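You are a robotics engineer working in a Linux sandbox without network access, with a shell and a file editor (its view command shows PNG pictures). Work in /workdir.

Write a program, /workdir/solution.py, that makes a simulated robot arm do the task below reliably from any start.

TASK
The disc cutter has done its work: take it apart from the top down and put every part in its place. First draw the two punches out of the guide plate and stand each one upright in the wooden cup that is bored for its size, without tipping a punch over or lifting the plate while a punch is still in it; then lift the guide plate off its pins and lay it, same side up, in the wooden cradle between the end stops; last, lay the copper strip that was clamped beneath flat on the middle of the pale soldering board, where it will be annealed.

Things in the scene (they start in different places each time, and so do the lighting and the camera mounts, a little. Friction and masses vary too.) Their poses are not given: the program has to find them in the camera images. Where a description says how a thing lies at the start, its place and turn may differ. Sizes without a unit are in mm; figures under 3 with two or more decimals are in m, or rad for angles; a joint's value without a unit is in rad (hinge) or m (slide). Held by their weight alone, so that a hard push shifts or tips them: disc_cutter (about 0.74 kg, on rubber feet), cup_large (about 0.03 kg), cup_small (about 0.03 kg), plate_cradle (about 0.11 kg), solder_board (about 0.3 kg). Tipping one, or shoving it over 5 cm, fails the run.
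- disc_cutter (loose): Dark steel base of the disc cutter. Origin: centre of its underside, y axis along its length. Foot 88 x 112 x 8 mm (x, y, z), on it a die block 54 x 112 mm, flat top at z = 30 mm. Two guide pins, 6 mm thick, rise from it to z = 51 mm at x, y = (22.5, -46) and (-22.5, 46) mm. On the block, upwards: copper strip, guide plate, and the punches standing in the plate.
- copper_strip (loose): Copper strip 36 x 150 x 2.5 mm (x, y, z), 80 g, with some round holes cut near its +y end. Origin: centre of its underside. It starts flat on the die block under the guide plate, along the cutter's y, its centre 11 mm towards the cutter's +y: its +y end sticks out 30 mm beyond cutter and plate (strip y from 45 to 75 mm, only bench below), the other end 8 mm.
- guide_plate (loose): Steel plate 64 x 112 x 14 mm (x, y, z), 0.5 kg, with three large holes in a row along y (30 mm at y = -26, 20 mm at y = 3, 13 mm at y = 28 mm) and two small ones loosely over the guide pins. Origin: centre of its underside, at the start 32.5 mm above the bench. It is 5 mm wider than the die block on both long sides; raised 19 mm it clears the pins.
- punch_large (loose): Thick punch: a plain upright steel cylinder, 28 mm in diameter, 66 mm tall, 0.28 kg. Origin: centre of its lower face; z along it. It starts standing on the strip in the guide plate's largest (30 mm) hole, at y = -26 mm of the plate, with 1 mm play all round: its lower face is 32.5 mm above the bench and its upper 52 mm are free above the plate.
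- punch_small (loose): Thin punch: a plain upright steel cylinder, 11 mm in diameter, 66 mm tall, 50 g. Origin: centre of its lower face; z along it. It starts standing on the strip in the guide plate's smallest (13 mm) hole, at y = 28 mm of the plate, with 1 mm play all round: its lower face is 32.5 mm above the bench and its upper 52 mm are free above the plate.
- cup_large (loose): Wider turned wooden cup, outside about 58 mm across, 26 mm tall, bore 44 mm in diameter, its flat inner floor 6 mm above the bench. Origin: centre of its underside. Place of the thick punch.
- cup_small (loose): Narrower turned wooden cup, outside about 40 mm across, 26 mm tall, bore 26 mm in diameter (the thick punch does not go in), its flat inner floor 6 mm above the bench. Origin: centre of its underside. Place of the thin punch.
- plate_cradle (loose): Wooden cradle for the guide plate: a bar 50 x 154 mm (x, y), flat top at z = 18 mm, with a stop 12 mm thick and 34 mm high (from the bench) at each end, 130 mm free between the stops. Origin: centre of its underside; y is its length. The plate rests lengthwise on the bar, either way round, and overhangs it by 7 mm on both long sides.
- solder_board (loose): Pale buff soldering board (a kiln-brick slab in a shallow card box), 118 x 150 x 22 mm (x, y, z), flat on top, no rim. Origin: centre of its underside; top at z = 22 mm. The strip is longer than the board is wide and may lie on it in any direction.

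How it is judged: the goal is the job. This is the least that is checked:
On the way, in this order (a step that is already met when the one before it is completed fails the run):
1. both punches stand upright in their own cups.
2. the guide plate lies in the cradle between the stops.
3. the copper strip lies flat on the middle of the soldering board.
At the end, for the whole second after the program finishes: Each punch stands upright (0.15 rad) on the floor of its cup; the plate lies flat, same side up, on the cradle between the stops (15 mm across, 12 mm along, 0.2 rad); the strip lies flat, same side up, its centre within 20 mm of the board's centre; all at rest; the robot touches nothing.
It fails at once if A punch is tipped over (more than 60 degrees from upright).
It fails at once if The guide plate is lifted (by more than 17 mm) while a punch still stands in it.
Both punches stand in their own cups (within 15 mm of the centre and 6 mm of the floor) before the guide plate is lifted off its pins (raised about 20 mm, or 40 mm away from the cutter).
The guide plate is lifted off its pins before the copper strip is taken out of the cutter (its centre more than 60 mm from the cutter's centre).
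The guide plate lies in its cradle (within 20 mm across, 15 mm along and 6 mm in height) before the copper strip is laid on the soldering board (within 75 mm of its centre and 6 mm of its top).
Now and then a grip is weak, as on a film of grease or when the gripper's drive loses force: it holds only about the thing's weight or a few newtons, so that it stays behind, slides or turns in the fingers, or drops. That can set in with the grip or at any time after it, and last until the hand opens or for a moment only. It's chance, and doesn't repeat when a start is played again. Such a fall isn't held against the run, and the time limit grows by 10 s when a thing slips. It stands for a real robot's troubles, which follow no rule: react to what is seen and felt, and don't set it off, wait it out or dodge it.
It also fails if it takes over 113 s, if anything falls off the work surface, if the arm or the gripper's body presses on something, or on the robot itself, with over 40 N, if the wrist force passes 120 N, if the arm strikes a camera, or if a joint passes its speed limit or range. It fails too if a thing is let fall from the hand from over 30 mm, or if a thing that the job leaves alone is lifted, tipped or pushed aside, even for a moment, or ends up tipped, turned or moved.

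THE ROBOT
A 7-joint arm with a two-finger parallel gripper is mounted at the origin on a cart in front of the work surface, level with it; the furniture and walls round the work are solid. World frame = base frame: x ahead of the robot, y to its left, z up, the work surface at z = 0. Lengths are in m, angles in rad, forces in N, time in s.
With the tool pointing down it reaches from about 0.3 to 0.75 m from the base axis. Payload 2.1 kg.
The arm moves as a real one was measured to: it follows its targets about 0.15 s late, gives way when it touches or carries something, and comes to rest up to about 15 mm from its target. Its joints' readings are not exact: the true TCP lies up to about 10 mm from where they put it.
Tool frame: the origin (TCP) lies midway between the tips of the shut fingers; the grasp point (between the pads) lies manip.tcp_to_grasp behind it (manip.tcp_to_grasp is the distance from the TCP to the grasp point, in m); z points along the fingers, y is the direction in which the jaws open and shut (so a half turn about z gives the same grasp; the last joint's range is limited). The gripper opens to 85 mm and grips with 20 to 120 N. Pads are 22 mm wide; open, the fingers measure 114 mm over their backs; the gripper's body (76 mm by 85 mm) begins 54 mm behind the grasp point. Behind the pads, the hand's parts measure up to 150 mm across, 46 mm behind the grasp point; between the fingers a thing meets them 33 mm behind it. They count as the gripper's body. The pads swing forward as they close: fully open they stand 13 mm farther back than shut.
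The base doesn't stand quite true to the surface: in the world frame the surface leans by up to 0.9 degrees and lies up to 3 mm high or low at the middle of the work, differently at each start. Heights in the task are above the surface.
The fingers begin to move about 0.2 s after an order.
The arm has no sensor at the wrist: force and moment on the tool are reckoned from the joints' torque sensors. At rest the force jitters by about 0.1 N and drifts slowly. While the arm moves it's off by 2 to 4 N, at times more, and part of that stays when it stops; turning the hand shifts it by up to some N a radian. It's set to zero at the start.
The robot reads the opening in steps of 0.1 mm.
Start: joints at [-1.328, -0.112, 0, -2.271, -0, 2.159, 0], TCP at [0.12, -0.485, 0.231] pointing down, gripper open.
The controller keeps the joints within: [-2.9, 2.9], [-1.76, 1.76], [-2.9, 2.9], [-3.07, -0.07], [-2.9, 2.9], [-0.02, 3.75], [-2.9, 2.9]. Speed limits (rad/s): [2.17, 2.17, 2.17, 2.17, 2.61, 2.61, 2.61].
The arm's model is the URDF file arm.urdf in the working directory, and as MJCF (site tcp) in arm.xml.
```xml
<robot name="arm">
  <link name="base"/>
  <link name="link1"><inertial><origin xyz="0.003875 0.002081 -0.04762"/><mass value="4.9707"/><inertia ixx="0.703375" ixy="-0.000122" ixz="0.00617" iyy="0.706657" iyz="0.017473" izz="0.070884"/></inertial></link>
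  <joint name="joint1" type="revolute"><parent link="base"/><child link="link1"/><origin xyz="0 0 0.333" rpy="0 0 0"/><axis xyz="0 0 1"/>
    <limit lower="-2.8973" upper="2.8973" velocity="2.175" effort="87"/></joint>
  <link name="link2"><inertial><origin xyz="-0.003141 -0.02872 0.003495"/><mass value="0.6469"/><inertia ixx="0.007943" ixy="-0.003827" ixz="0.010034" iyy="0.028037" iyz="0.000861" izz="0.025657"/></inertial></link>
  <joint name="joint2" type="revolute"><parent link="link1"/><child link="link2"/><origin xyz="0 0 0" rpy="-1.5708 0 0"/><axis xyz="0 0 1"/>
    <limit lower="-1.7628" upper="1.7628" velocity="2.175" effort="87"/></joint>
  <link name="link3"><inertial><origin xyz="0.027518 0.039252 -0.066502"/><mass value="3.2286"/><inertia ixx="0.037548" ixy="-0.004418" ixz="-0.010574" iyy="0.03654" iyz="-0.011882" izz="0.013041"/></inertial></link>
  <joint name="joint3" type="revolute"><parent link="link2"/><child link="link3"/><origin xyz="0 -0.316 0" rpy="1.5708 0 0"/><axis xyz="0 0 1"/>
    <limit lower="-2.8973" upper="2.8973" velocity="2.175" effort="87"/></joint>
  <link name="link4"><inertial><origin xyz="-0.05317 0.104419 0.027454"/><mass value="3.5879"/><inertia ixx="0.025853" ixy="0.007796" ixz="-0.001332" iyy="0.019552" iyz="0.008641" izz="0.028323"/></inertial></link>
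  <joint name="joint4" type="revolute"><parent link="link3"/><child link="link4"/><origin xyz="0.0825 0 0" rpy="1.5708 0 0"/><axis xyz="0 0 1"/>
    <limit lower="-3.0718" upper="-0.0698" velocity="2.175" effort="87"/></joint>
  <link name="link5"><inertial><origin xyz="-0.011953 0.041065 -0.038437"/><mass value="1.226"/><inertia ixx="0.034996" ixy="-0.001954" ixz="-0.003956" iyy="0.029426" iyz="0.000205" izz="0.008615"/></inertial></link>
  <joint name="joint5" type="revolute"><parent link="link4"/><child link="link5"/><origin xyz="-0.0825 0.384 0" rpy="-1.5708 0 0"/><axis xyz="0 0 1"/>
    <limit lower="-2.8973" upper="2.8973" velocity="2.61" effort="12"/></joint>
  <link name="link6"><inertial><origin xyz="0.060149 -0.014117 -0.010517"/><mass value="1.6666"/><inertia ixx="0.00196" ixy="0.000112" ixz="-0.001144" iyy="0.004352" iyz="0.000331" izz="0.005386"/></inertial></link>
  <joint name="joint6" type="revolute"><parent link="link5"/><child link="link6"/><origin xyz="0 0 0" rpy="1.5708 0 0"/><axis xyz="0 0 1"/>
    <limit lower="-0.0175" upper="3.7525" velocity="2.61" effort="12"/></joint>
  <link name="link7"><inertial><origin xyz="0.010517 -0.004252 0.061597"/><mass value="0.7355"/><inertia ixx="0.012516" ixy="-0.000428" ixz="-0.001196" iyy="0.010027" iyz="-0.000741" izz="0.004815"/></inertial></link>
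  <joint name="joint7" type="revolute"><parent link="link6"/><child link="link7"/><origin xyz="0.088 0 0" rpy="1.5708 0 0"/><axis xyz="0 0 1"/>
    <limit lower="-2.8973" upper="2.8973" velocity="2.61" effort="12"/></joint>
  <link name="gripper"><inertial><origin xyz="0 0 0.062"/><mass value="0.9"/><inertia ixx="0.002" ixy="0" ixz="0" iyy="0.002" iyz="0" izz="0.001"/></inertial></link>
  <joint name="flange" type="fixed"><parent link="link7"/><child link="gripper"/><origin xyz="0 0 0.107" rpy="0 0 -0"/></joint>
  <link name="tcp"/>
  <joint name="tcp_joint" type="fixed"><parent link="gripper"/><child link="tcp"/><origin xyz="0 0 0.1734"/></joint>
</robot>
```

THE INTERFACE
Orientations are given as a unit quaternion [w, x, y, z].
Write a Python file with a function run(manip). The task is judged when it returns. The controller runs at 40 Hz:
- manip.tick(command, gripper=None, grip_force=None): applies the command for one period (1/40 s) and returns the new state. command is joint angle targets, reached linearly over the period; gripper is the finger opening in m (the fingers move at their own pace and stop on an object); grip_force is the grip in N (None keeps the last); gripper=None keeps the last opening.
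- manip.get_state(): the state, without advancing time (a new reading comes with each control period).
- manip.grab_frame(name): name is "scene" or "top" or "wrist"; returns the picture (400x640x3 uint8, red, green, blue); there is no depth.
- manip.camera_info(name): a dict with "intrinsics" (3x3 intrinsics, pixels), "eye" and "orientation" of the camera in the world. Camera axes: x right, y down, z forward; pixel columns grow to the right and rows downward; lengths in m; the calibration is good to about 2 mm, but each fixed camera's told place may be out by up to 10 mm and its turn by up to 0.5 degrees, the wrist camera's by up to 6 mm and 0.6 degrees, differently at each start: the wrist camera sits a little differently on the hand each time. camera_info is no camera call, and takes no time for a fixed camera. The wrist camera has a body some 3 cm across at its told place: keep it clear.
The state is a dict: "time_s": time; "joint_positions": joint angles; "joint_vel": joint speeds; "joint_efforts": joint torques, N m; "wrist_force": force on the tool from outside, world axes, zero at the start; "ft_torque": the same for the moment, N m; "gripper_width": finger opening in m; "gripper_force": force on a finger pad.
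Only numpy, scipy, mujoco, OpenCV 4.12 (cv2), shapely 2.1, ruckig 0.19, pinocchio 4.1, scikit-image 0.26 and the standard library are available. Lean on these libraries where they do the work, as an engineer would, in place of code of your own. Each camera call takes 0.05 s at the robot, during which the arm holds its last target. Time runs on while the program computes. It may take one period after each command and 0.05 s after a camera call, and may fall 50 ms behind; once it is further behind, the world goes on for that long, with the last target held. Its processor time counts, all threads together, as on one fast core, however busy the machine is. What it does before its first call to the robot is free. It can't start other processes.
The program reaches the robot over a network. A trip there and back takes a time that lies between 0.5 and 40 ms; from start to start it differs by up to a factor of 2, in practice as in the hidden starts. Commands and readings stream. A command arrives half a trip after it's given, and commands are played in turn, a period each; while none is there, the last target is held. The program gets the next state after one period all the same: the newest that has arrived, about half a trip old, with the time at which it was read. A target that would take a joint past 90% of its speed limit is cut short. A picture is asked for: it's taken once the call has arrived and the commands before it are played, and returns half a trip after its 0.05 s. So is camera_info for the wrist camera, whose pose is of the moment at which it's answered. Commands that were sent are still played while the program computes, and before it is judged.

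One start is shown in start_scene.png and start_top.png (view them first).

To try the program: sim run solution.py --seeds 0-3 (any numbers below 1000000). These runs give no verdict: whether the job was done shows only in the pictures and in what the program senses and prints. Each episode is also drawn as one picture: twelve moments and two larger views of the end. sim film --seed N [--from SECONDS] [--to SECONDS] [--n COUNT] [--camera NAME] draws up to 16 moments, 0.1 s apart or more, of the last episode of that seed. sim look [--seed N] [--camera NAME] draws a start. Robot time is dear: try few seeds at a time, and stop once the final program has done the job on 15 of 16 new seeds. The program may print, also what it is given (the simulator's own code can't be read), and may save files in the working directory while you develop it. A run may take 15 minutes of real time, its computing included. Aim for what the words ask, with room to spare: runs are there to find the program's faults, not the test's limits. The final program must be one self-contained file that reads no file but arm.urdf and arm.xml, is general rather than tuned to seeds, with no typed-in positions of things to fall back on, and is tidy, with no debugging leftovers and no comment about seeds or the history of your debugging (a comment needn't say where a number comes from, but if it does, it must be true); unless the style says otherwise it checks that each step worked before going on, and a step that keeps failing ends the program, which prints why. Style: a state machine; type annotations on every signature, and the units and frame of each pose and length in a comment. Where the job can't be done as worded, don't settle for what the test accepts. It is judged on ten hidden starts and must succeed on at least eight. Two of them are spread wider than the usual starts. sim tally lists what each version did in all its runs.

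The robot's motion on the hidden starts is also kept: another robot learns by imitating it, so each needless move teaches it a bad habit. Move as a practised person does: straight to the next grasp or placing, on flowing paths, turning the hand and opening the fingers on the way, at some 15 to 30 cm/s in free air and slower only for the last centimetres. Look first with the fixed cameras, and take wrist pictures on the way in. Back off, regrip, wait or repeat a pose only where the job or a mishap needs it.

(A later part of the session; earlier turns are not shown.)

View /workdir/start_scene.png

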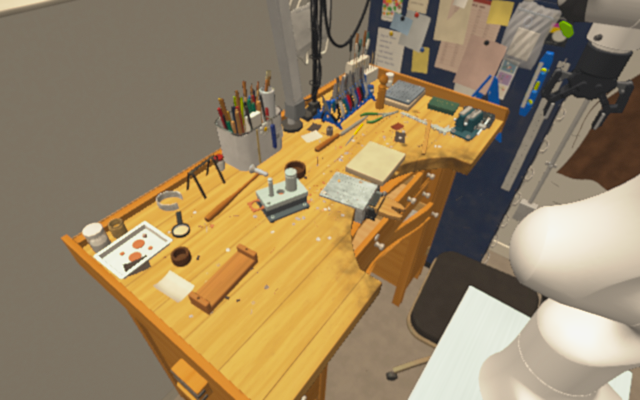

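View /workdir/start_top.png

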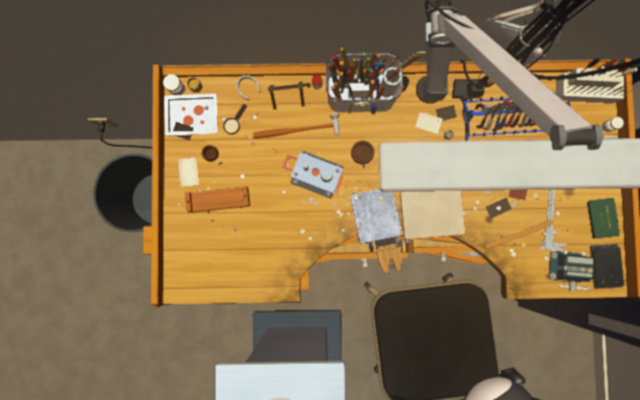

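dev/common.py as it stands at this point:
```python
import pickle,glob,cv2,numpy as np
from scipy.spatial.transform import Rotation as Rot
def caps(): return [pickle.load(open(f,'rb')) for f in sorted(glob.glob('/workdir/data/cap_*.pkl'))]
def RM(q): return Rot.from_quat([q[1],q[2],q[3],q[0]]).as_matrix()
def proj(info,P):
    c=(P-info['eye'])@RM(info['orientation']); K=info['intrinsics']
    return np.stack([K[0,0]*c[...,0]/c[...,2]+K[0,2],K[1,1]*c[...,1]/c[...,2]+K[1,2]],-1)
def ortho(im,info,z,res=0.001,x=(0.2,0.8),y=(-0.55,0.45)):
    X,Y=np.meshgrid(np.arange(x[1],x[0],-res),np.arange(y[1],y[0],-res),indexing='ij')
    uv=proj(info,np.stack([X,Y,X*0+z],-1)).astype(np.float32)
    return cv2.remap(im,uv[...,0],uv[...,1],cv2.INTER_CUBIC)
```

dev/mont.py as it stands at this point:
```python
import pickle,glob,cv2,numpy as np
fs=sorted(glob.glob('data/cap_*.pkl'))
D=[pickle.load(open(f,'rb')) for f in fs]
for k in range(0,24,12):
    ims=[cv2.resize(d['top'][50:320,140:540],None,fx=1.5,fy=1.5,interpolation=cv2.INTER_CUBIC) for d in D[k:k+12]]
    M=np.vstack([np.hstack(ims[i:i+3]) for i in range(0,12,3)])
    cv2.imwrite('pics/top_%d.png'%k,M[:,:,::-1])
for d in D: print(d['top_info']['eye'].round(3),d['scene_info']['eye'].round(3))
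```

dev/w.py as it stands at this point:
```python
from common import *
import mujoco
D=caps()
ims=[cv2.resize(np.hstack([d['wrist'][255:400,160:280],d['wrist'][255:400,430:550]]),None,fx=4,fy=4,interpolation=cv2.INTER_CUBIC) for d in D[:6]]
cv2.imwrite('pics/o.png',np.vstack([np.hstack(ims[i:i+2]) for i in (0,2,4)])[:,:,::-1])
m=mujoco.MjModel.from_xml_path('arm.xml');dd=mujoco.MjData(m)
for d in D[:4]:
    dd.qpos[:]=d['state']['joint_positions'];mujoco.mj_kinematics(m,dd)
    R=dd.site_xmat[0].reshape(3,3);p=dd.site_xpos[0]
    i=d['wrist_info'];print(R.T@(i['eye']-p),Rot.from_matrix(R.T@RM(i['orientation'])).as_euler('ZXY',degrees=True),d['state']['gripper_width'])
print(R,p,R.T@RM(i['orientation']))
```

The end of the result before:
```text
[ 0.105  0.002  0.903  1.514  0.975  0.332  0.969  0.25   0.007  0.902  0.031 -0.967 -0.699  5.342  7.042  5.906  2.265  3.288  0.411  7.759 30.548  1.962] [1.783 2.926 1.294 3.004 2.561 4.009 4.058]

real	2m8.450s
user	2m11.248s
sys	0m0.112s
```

```bash
cd /workdir; mkdir -p src; cat > src/a_head.py <<'E'
"""Take the disc cutter apart: punches into their cups, plate into the cradle, strip onto the board.

Units are m, rad, N and s; image quantities are in pixels.
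Frames: "world" is the base frame as the joint readings give it (z up); "tool" has its origin at the
TCP, z along the fingers and y along the jaws; a thing's own frame is that of the task description.
A `Pose` is a 4x4 matrix that takes points from the named frame to the world, unless said otherwise.
"""
from __future__ import annotations

from dataclasses import dataclass, field
from enum import Enum, auto
from functools import cached_property
from typing import Any, Callable, Sequence

import cv2
import mujoco
import numpy as np
import shapely
from scipy.interpolate import CubicHermiteSpline
from scipy.spatial.transform import Rotation

Array = np.ndarray
Pose = np.ndarray

cv2.setNumThreads(1)


# ---------------------------------------------------------------- geometry

def make_pose(position: Sequence[float], yaw: float = 0.0) -> Pose:
    """Upright pose at `position` (m), turned by `yaw` (rad) about z."""
    c, s = np.cos(yaw), np.sin(yaw)
    return np.array([[c, -s, 0, position[0]], [s, c, 0, position[1]], [0, 0, 1, position[2]], [0, 0, 0, 1.0]])


def nudged(pose: Pose, step: Array) -> Pose:
    """`pose` shifted by step[:3] (m) and turned about its origin by step[3:] (rad), in the parent's axes."""
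    out = pose.copy()
    out[:3, :3] = cv2.Rodrigues(np.asarray(step[3:], float))[0] @ pose[:3, :3]
    out[:3, 3] += step[:3]
    return out


def apply(pose: Pose, points: Array) -> Array:
    """Points (m) of the pose's own frame, in the parent frame."""
    return points @ pose[:3, :3].T + pose[:3, 3]


def yaw_of(pose: Pose) -> float:
    """Heading (rad) of the pose's x axis in the parent frame."""
    return float(np.arctan2(pose[1, 0], pose[0, 0]))


def wrapped(angle: float, period: float = 2 * np.pi) -> float:
    """`angle` (rad) brought within half a period of zero."""
    return (angle + period / 2) % period - period / 2


def box(x: tuple[float, float], y: tuple[float, float], z: Sequence[float]) -> Array:
    """Corners (m) of an axis-aligned box; a single z gives a flat rectangle."""
    return np.array([(i, j, k) for i in x for j in y for k in z])


def cylinder(radius: float, z: Sequence[float], x: float = 0.0, y: float = 0.0) -> Array:
    """Rim points (m) of a cylinder along z; a single z gives a circle."""
    angles = np.linspace(0, 2 * np.pi, 32, endpoint=False)
    return np.array([(x + radius * np.cos(a), y + radius * np.sin(a), k) for k in z for a in angles])


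def both(half: float) -> tuple[float, float]:
    """The interval from -half to half."""
    return -half, half


# ---------------------------------------------------------------- the things

class Tone(Enum):
    """What sets a thing off from the wood of the bench."""
    STEEL = auto()
    BUFF = auto()
    DARK = auto()
    RED = auto()


@dataclass(frozen=True, eq=False)
class Shape:
    """A thing as the cameras see it: convex pieces and holes, as points in m in its own frame."""
    name: str
    tone: Tone
    pieces: tuple[Array, ...]
    holes: tuple[Array, ...] = ()
    period: float = np.pi  # rad of yaw after which it looks the same; 0 if it is round


# Lengths in m; heights in the frame of the thing named.
PUNCH_LENGTH = 0.066
PLATE_THICKNESS = 0.014
DIE_TOP = 0.030
PLATE_SEAT = 0.0325
PIN_TOP = 0.051
CUP_FLOOR = 0.006
CUP_RIM = 0.026
CRADLE_BAR = 0.018
BOARD_TOP = 0.022
THICK_RADIUS, THICK_Y = 0.014, -0.026
THIN_RADIUS, THIN_Y = 0.0055, 0.028
STRIP_Y = 0.011

PUNCH_SPAN = (PLATE_SEAT, PLATE_SEAT + PUNCH_LENGTH)
PLATE_BODY = box(both(0.032), both(0.056), (0, PLATE_THICKNESS))
CUTTER = Shape("disc cutter", Tone.STEEL, (
    box(both(0.044), both(0.056), (0, 0.008)),
    box(both(0.032), both(0.056), (0.008, PLATE_SEAT + PLATE_THICKNESS)),
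    cylinder(THICK_RADIUS, PUNCH_SPAN, y=THICK_Y),
    cylinder(THIN_RADIUS, PUNCH_SPAN, y=THIN_Y)), period=2 * np.pi)
STRIP_TAB = box(both(0.016), (0.062, 0.083), (PLATE_SEAT,))  # copper beside the cut hole, cutter frame
PLATE = Shape("guide plate", Tone.STEEL, (box(both(0.032), both(0.056), (PLATE_THICKNESS,)),), holes=tuple(
    cylinder(radius, (PLATE_THICKNESS,), y=y) for radius, y in ((0.015, THICK_Y), (0.010, 0.003), (0.0065, THIN_Y))),
    period=2 * np.pi)
STRIP = Shape("copper strip", Tone.RED, (box(both(0.018), both(0.075), (0, 0.0025)),))
THICK = Shape("thick punch", Tone.STEEL, (cylinder(THICK_RADIUS, (0, PUNCH_LENGTH)),), period=0)
THIN = Shape("thin punch", Tone.STEEL, (cylinder(THIN_RADIUS, (0, PUNCH_LENGTH)),), period=0)
WIDE_CUP = Shape("wide cup", Tone.DARK, (cylinder(0.029, (0.002, CUP_RIM - 0.001)),), period=0)
NARROW_CUP = Shape("narrow cup", Tone.DARK, (cylinder(0.020, (0.002, CUP_RIM - 0.001)),), period=0)
CRADLE = Shape("cradle", Tone.RED, (
    box(both(0.025), both(0.077), (0, CRADLE_BAR)),
    box(both(0.025), (0.065, 0.077), (0, 0.033)),
    box(both(0.025), (-0.077, -0.065), (0, 0.033))))
BOARD = Shape("soldering board", Tone.BUFF, (box(both(0.059), both(0.075), (0, BOARD_TOP)),))


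# ---------------------------------------------------------------- the hand

# Lengths in m, tool frame.
FULL_OPENING = 0.085
PAD_HALF_WIDTH = 0.011
PAD_LENGTH = 0.0375


def pad_setback(opening: float) -> float:
    """How far (m) the fingertips stand behind the TCP at `opening` (m): they swing on 57.5 mm links."""
    return float(0.0572 - np.sqrt(0.0575 ** 2 - (opening / 2 - 0.0057) ** 2))


def hand_pieces(opening: float) -> list[Array]:
    """Convex pieces (m, tool frame) that cover the hand in the wrist picture."""
    tip, inner = -pad_setback(opening), opening / 2
    pieces = [box(both(0.030), both(0.045), (-0.075, -0.068))]
    for side in (-1, 1):
        pieces.append(box(both(PAD_HALF_WIDTH), (side * inner, side * (inner + 0.014)), (tip, tip - PAD_LENGTH)))
        knuckle = box(both(0.019), (side * (inner + 0.003), side * (inner + 0.030)), (tip - 0.033, tip - 0.050))
        pieces.append(np.vstack([knuckle, box(both(0.019), (side * 0.010, side * 0.075), (-0.085,))]))
    return pieces

E
cat > src/b_vision.py <<'E'

# ---------------------------------------------------------------- vision

def ramp(value: Array, low: float, high: float) -> Array:
    """0 at `low`, 1 at `high`, clipped."""
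    return np.clip((value - low) / (high - low), 0, 1)


def sample(image: Array, pixels: Array) -> Array:
    """Bilinear samples of `image` at an (n, m, 2) array of (column, row)."""
    return cv2.remap(image, pixels.astype(np.float32), None, cv2.INTER_LINEAR, borderMode=cv2.BORDER_REPLICATE)


class View:
    """One picture with its camera's intrinsics (pixels) and pose (world)."""

    def __init__(self, image: Array, intrinsics: Array, camera: Pose) -> None:
        self.rgb = image.astype(np.float32) + 8
        self.intrinsics = intrinsics
        self.camera = camera
        self.hidden = np.zeros(image.shape[:2], np.uint8)
        self._classes: dict[Tone, Array] = {}

    def project(self, points: Array) -> Array:
        """Pixels (column, row) of world points (m)."""
        local = (points - self.camera[:3, 3]) @ self.camera[:3, :3]
        return local[..., :2] / np.maximum(local[..., 2:], 0.01) * self.intrinsics[0, 0] + self.intrinsics[:2, 2]

    def hide(self, pieces: Sequence[Array]) -> None:
        """Mark what lies behind convex pieces (m, world) as not visible."""
        for piece in pieces:
            hull = cv2.convexHull(np.round(self.project(piece)).astype(np.int32))
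            cv2.fillConvexPoly(self.hidden, hull, 1)
            cv2.polylines(self.hidden, [hull], True, 1, 7)

    def hide_lamp(self) -> None:
        """Mark pale areas far larger than any of the things: something hangs before the camera there."""
        pale = ((self.paleness > 0.65) & (self.rgb[..., 1] > 0.8 * self.wood[1])).astype(np.uint8)
        self.hidden |= cv2.dilate(cv2.morphologyEx(pale, cv2.MORPH_OPEN, np.ones((25, 101))), np.ones((7, 7)))

    def shows(self, pixels: Array) -> Array:
        """Which pixels are inside the picture and not hidden."""
        rows, columns = self.hidden.shape
        u, v = np.round(pixels[..., 0]).astype(int), np.round(pixels[..., 1]).astype(int)
        inside = (u >= 3) & (u < columns - 3) & (v >= 3) & (v < rows - 3)
        return inside & (self.hidden[v.clip(0, rows - 1), u.clip(0, columns - 1)] == 0)

    @cached_property
    def wood(self) -> Array:
        """Colour of the bench in this picture, the reference for all others."""
        colours = self.rgb[::5, ::5].reshape(-1, 3)
        r, g, b = colours.T
        woody = colours[(b < 0.55 * r) & (g > 0.6 * r) & (r > 90)]
        if len(woody) < 50:
            return np.median(colours, axis=0)
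        return np.median(woody[woody[:, 0] >= np.percentile(woody[:, 0], 30)], axis=0)

    @cached_property
    def paleness(self) -> Array:
        """0 for the bench's hue, 1 for grey."""
        blue = min(self.wood[2] / self.wood[0], 0.6)
        return (self.rgb[..., 2] / self.rgb[..., 0] - blue) / (1 - blue)

    def contrast(self, tone: Tone, rgb: Array) -> Array:
        """A measure of colours that is about 0 on the bench and about 1 on a thing of this tone."""
        r, g, b = np.moveaxis(rgb / self.wood, -1, 0)
        if tone is Tone.DARK:
            return (1 - r) / 0.6
        if tone is Tone.RED:
            return (1 - g / r) / 0.15
        return (b - r) / 1.2 if tone is Tone.STEEL else (b / r - 1) / 0.8

    def likeness(self, tone: Tone) -> Array:
        """Per pixel, from 0 to 1, how well it fits a thing of this tone."""
        if tone not in self._classes:
            light = self.rgb[..., 0] / self.wood[0]
            if tone is Tone.STEEL:
                fit = ramp(self.paleness, 0.4, 0.7)
            elif tone is Tone.BUFF:
                fit = ramp(self.paleness, 0.15, 0.3) * ramp(self.paleness, 0.8, 0.65) * ramp(light, 0.3, 0.5)
            elif tone is Tone.DARK:
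                fit = ramp(light, 0.8, 0.62) * ramp(self.paleness, 0.7, 0.5)
            else:
                fit = ramp(self.contrast(tone, self.rgb), 0.15, 0.55)
            self._classes[tone] = fit.astype(np.float32)
        return self._classes[tone]


def outline(view: View, shape: Shape, pose: Pose, spacing: float, holes: bool = False) -> tuple[Array, Array]:
    """Points (m, world) on the shape's outline, `spacing` pixels apart, and their outward image normals."""
    rims = []
    for piece in shape.pieces + (shape.holes if holes else ()):
        corners = apply(pose, piece)
        pixels = view.project(corners)
        order = cv2.convexHull(pixels.astype(np.float32), returnPoints=False).ravel()
        order = np.append(order, order[0])
        sides = np.diff(pixels[order], axis=0)
        lengths = np.hypot(*sides.T) + 1e-9
        rims.append((corners[order], pixels[order[:-1]], sides[:, ::-1] * (1, -1) / lengths[:, None], lengths))
    points, normals = [], []
    for index, (corners, _, outward, lengths) in enumerate(rims):
        ends = np.cumsum(lengths)
        along = np.arange(spacing / 2, min(ends[-1], 3000), spacing)
        side = np.searchsorted(ends, along)
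        share = 1 - (ends[side] - along) / lengths[side]
        rim, normal = corners[side] + share[:, None] * (corners[side + 1] - corners[side]), outward[side]
        keep = np.ones(len(rim), bool)
        if index >= len(shape.pieces):
            normal = -normal
        else:
            beyond = view.project(rim) + normal
            for other, (_, origins, directions, _) in enumerate(rims[:len(shape.pieces)]):
                if other != index:
                    keep &= (beyond @ directions.T > np.sum(origins * directions, axis=1)).any(axis=1)
        points.append(rim[keep])
        normals.append(normal[keep])
    return np.vstack(points), np.vstack(normals)


@dataclass
class Match:
    """A thing's pose (world), how well the picture bears it out (0 to 1), and how much of it shows (0 to 1)."""
    pose: Pose
    score: float
    seen: float


def search(view: View, shape: Shape, poses: Sequence[Pose], reach: float) -> Match:
    """Slide each pose level by up to `reach` (m) and return the one whose outline best parts thing from bench."""
    likeness = view.likeness(shape.tone)
    best = Match(poses[0], -1.0, 0.0)
    steps = np.linspace(-reach, reach, 2 * min(int(reach / 0.003), 8) + 1)
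    shifts = np.array([(x, y, 0) for x in steps for y in steps])
    for pose in poses:
        centre = apply(pose, np.vstack(shape.pieces)).mean(axis=0)
        scale = view.intrinsics[0, 0] / np.linalg.norm(centre - view.camera[:3, 3])  # pixels per m
        size = np.ptp(np.vstack(shape.pieces), axis=0).max()
        points, normals = outline(view, shape, pose, max(2.0, size * scale / 24))
        pixels = view.project(points[None] + shifts[:, None])
        margin = normals * max(1.8, 0.0035 * scale)
        visible = view.shows(pixels + margin) & view.shows(pixels - margin)
        step = sample(likeness, pixels - margin) - sample(likeness, pixels + margin)
        seen = visible.mean(axis=1)
        scores = (step * visible).mean(axis=1) / (seen + 0.1) * 1.1
        k = int(np.argmax(scores))
        if scores[k] > best.score:
            best = Match(nudged(pose, np.r_[shifts[k], 0, 0, 0]), float(scores[k]), float(seen[k]))
    return best


def find_edges(view: View, pixels: Array, normals: Array, radius: float,
               measure: Callable[[Array], Array]) -> tuple[Array, Array]:
    """Offset (pixels) along each normal at which `measure` of the colour falls most, and by how much it falls."""
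    offsets = np.arange(-radius - 1.5, radius + 1.6, 0.5)
    lines = pixels[:, None] + offsets[None, :, None] * normals[:, None]
    aside = (normals[:, ::-1] * (1, -1))[:, None]
    profile = measure(sum(sample(view.rgb, lines + k * aside) for k in (-1, 0, 1)) / 3)
    fall = profile[:, :-4] - profile[:, 4:]
    offsets = offsets[2:-2]
    peak = 1 + np.argmax((fall * np.exp(-0.5 * (offsets / radius) ** 2))[:, 1:-1], axis=1)
    before, at, after = (fall[np.arange(len(peak)), peak + k] for k in (-1, 0, 1))
    fraction = np.clip(0.5 * (after - before) / np.maximum(2 * at - before - after, 1e-6), -1, 1)
    return offsets[peak] + 0.5 * fraction, at


def align(view: View, pose: Pose, edges: Callable[[Pose], tuple[Array, Array]], measure: Callable[[Array], Array],
          spread: Array, radii: Sequence[float]) -> Match:
    """Robustly fit model edges to the picture; `spread` is the prior's deviation (3 x m, 3 x rad, world axes)."""
    total = np.zeros(6)
    score = seen = 0.0
    for radius in radii:
        points, normals = edges(pose)
        pixels = view.project(points)
        visible = view.shows(pixels + 2 * normals) & view.shows(pixels - 2 * normals)
        if visible.sum() < 8:
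            return Match(pose, 0.0, 0.0)
        points, normals, pixels = points[visible], normals[visible], pixels[visible]
        offsets, falls = find_edges(view, pixels, normals, radius, measure)
        by_shift = np.stack([np.sum((view.project(points + 1e-5 * axis) - pixels) * normals, axis=1) / 1e-5
                             for axis in np.eye(3)], axis=1)
        jacobian = np.hstack([by_shift, np.cross(points - pose[:3, 3], by_shift)])
        clarity = ramp(falls, 0.05, 0.2)
        step = np.zeros(6)
        for tolerance in np.geomspace(radius, max(0.5, radius / 5), 4):
            weights = clarity / (1 + ((offsets - jacobian @ step) / tolerance) ** 2) ** 2
            weighted = jacobian.T * weights
            step = np.linalg.solve(weighted @ jacobian + np.diag(spread ** -2), weighted @ offsets - total / spread ** 2)
        total += step
        pose = nudged(pose, step)
        score, seen = float(np.mean(clarity * (abs(offsets - jacobian @ step) < 1.3))), float(visible.mean())
    return Match(pose, score, seen)


def refine(view: View, shape: Shape, pose: Pose, height_spread: float = 0.005, tilt_spread: float = 0.005) -> Match:
    """Fit a thing's outline to the picture, starting within a few pixels; spreads are in m and rad."""
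    spread = np.array([0.02, 0.02, height_spread, tilt_spread, tilt_spread, 0.2 if shape.period else 1e-4])
    return align(view, pose, lambda at: outline(view, shape, at, 3.0, holes=True),
                 lambda rgb: view.contrast(shape.tone, rgb), spread, (8, 5, 3, 2.5))


def candidates(view: View, shape: Shape, area: Array, bench: float, count: int) -> list[Pose]:
    """Likely places of a flat-lying thing; `area` is [[x0, y0], [x1, y1]] and `bench` a height (m, world)."""
    cell = 0.004
    corners = np.vstack(shape.pieces)
    half = abs(corners[:, :2]).max(axis=0)
    x, y = np.meshgrid(*(np.arange(area[0, k], area[1, k], cell) for k in (0, 1)), indexing="ij")
    pixels = view.project(np.stack([x, y, np.full_like(x, bench + min(corners[:, 2].max(), 0.05) / 2)], axis=-1))
    chart = np.where(view.shows(pixels), sample(view.likeness(shape.tone), pixels), 0.2).astype(np.float32)
    cells = int((np.hypot(*half) + 0.02) / cell)
    u, v = np.mgrid[-cells:cells + 1, -cells:cells + 1] * cell
    yaws = np.arange(0, np.pi, np.pi / 18) if shape.period else np.zeros(1)
    responses = []
    for yaw in yaws:
        c, s = np.cos(yaw), np.sin(yaw)
        outside = (np.maximum(abs(c * u + s * v) - half[0], abs(c * v - s * u) - half[1]) if shape.period
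                   else np.hypot(u, v) - half[0])
        core, ring = outside < 0, (outside > 0.004) & (outside < 0.018)
        responses.append(cv2.filter2D(chart, -1, core / core.sum() - ring / ring.sum()))
    response, heading = np.max(responses, axis=0), np.argmax(responses, axis=0)
    response[np.hypot(x, y) > MAX_REACH] = -1
    poses = []
    for _ in range(count):
        at = np.unravel_index(np.argmax(response), response.shape)
        poses.append(make_pose((x[at], y[at], bench), yaws[heading[at]]))
        response[np.hypot(x - x[at], y - y[at]) < 0.04] = -1
    return poses


def turned(pose: Pose, yaws: Sequence[float]) -> list[Pose]:
    """`pose` turned about the vertical by each of `yaws` (rad)."""
    return [nudged(pose, np.array([0, 0, 0, 0, 0, yaw])) for yaw in yaws]


MAX_REACH = 0.79  # m from the base axis
WORK_AREA = np.array([[0.22, -0.75], [0.80, 0.50]])  # m, world: the bench within the arm's reach


def survey(views: Sequence[View], shape: Shape, taken: Sequence[Pose]) -> Match:
    """The place (world) that the fixed cameras best agree on for a thing, away from places already `taken`."""
    places: list[Pose] = []
    for view in views:
        for pose in candidates(view, shape, WORK_AREA, 0.0, 3):
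            if all(np.linalg.norm(pose[:2, 3] - other[:2, 3]) > 0.025 for other in places) and all(
                    np.linalg.norm(pose[:2, 3] - other[:2, 3]) > 0.05 for other in taken):
                places.append(pose)
    best = Match(np.eye(4), 0.0, 0.0)
    ends = (0, np.pi) if shape is CUTTER else (0,)
    for place in places:
        for start in turned(place, ends):
            matches = [search(view, shape, turned(start, (-0.12, 0, 0.12) if shape.period else (0,)), 0.024)
                       for view in views]
            weights = np.array([match.seen ** 2 + 1e-6 for match in matches])
            score = np.average([match.score for match in matches], weights=weights)
            if shape is CUTTER:
                score += 0.5 * np.average([sample(view.likeness(Tone.RED), view.project(
                    apply(match.pose, STRIP_TAB))[None]).mean() for view, match in zip(views, matches)], weights=weights)
            if score > best.score:
                weights *= [max(match.score, 0.01) ** 2 for match in matches]
                position = np.average([match.pose[:3, 3] for match in matches], axis=0, weights=weights)
                turn = np.average([wrapped(yaw_of(match.pose) - yaw_of(start)) for match in matches], weights=weights)
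                best = Match(make_pose(position, yaw_of(start) + turn), float(score), max(m.seen for m in matches))
    return best

E
cat > dev/t1.py <<'E'
from common import *
import time
exec(open('src/a_head.py').read()+open('src/b_vision.py').read())
def mk(d,c):
    i=d[c+'_info'];T=np.eye(4);T[:3,:3]=RM(i['orientation']);T[:3,3]=i['eye'];return View(d[c],i['intrinsics'],T)
import sys
D=caps()[int(sys.argv[1]):int(sys.argv[2])];ims=[]
for k,d in enumerate(D):
    t=time.time();vs=[mk(d,'top'),mk(d,'scene')];vs[0].hide_lamp();taken=[];o=ortho(d['scene'],d['scene_info'],0.01,res=.002,x=(.28,.78),y=(-.65,.35));s=''
    for sh in (CUTTER,BOARD,CRADLE,WIDE_CUP,NARROW_CUP):
        m=survey(vs,sh,taken);m2=survey(vs,sh,taken+[m.pose]);taken.append(m.pose);s+=' | %.2f/%.2f %.2f %.2f %4.0f'%(m.score,m2.score,*m.pose[:2,3],np.degrees(wrapped(yaw_of(m.pose),sh.period or 1)))
        for p in sh.pieces:
            P=apply(m.pose,p);cv2.polylines(o,[cv2.convexHull(np.c_[(.35-P[:,1])/.002,(.78-P[:,0])/.002].astype(np.int32))],True,(0,0,255),1)
    print(k,s,round((time.time()-t)/2,2));ims.append(o)
cv2.imwrite('pics/o.png',np.vstack([np.hstack(ims[i:i+4]) for i in range(0,len(ims),4)])[...,::-1])
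E
OMP_NUM_THREADS=1 python dev/t1.py 0 24
```

View /workdir/pics/o.png

```text
0  | 1.34/0.56 0.61 0.02   20 | 0.90/0.45 0.53 -0.40   10 | 0.97/0.40 0.43 0.14   20 | 0.99/0.33 0.63 -0.16    0 | 0.94/0.25 0.64 0.25    0 0.75
1  | 1.18/0.75 0.62 -0.09  -20 | 0.87/0.30 0.46 0.11   10 | 0.77/0.43 0.57 -0.42    3 | 0.98/0.40 0.62 0.15    0 | 0.96/0.40 0.63 -0.24    0 0.64
2  | 1.27/0.47 0.58 -0.06    7 | 0.90/0.44 0.53 -0.39   13 | 0.94/0.47 0.52 0.17   10 | 0.96/0.31 0.65 -0.25    0 | 0.90/0.42 0.64 0.23    0 0.66
3  | 1.26/0.45 0.58 -0.01  -20 | 0.86/0.37 0.52 -0.38   10 | 0.84/0.37 0.47 0.09  -13 | 0.93/0.32 0.63 0.19    0 | 0.99/0.46 0.67 -0.19    0 0.64
4  | 1.23/0.51 0.60 -0.01  -20 | 0.56/0.24 0.52 -0.39   -3 | 0.91/0.39 0.45 0.17  -10 | 0.99/0.38 0.67 -0.24    0 | 0.98/0.34 0.61 0.15    0 0.58
5  | 1.34/0.68 0.63 -0.02  -10 | 0.82/0.16 0.50 0.15    0 | 0.94/0.39 0.53 -0.39  -20 | 1.00/0.32 0.64 -0.28    0 | 0.99/0.41 0.64 0.17    0 0.62
6  | 1.27/0.50 0.51 -0.03   -7 | 0.81/0.32 0.51 -0.39   15 | 0.87/0.34 0.45 0.17    0 | 0.99/0.30 0.65 -0.15    0 | 1.00/0.29 0.66 0.09    0 0.67
7  | 1.27/0.44 0.58 -0.02  -10 | 0.85/0.00 0.51 -0.41   10 | 0.89/0.33 0.42 0.09   13 | 0.99/0.33 0.62 -0.15    0 | 0.99/0.41 0.66 0.18    0 0.6
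8  | 1.27/0.48 0.61 0.05   13 | 0.90/0.43 0.53 -0.42   -3 | 0.89/0.41 0.43 0.10    0 | 0.95/0.34 0.63 0.20    0 | 1.00/0.58 0.62 -0.19    0 0.62
9  | 1.11/0.68 0.53 -0.04   13 | 0.96/0.00 0.45 0.16   10 | 0.92/0.39 0.53 -0.41  -17 | 0.99/0.30 0.64 -0.17    0 | 0.97/0.37 0.63 0.11    0 0.68
10  | 1.22/0.78 0.56 -0.07  -13 | 0.85/0.42 0.45 0.18    4 | 0.69/0.51 0.51 -0.39    6 | 0.96/0.39 0.59 0.13    0 | 0.96/0.34 0.65 -0.24    0 0.64
11  | 1.26/0.54 0.53 -0.09  -20 | 0.86/0.40 0.41 0.06   17 | 0.77/0.40 0.56 -0.43  -13 | 1.00/0.30 0.64 -0.22    0 | 1.00/0.52 0.54 0.10    0 0.66
12  | 1.21/0.65 0.61 0.02  -17 | 0.94/0.00 0.50 0.13  -10 | 0.62/0.39 0.57 -0.39  -10 | 0.88/0.44 0.66 0.22    0 | 1.00/0.41 0.62 -0.21    0 0.61
13  | 1.38/0.44 0.58 -0.01  -10 | 0.92/0.38 0.50 -0.40    0 | 0.86/0.36 0.39 0.18  -13 | 0.97/0.35 0.54 0.20    0 | 0.98/0.37 0.65 -0.27    0 0.63
14  | 1.14/0.46 0.62 -0.13   20 | 0.87/0.46 0.51 -0.38   10 | 0.94/0.49 0.40 0.13  -20 | 0.96/0.36 0.61 0.08    0 | 0.93/0.35 0.64 -0.26    0 0.67
15  | 1.32/0.62 0.55 0.03  -20 | 0.86/0.00 0.51 -0.39  -10 | 0.88/0.37 0.42 0.07   10 | 0.96/0.35 0.64 0.18    0 | 0.98/0.41 0.64 -0.20    0 0.64
16  | 1.34/0.60 0.62 -0.08   -7 | 0.84/0.30 0.54 -0.40   10 | 0.81/0.37 0.41 0.08    3 | 0.98/0.35 0.66 -0.25    0 | 0.96/0.35 0.55 0.06    0 0.67
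17  | 1.31/0.66 0.55 -0.07   -7 | 0.97/0.43 0.53 0.11  -10 | 0.78/0.39 0.52 -0.41   13 | 1.00/0.37 0.67 0.16    0 | 0.81/0.43 0.61 -0.19    0 0.63
18  | 1.32/0.46 0.48 0.00  -20 | 0.88/0.29 0.52 -0.38   10 | 0.83/0.37 0.57 0.17    3 | 0.98/0.34 0.63 -0.22    0 | 0.97/0.41 0.67 0.16    0 0.6
19  | 1.22/0.83 0.61 -0.02  -20 | 0.84/0.42 0.42 0.15   10 | 0.83/0.46 0.56 -0.39    0 | 0.97/0.36 0.53 0.23    0 | 0.97/0.60 0.53 -0.10    0 0.63
20  | 1.31/0.60 0.48 -0.02    0 | 0.96/0.43 0.53 0.16    3 | 0.85/0.38 0.53 -0.46  -17 | 1.00/0.34 0.67 0.15    0 | 1.00/0.54 0.64 -0.22    0 0.61
21  | 1.32/0.54 0.57 -0.00  -20 | 0.95/0.45 0.46 0.19    0 | 0.91/0.44 0.56 -0.45  -10 | 0.98/0.40 0.67 -0.23    0 | 0.99/0.49 0.66 0.16    0 0.6
22  | 1.15/0.63 0.62 0.02  -20 | 0.92/0.41 0.44 0.16   10 | 0.87/0.39 0.53 -0.48   10 | 0.95/0.41 0.65 0.19    0 | 0.98/0.48 0.55 -0.35    0 0.63
23  | 1.35/0.48 0.60 0.01    7 | 0.90/0.28 0.53 -0.40    7 | 0.83/0.39 0.46 0.16    0 | 0.94/0.32 0.60 0.16    0 | 0.98/0.42 0.63 -0.15    0 0.64
```

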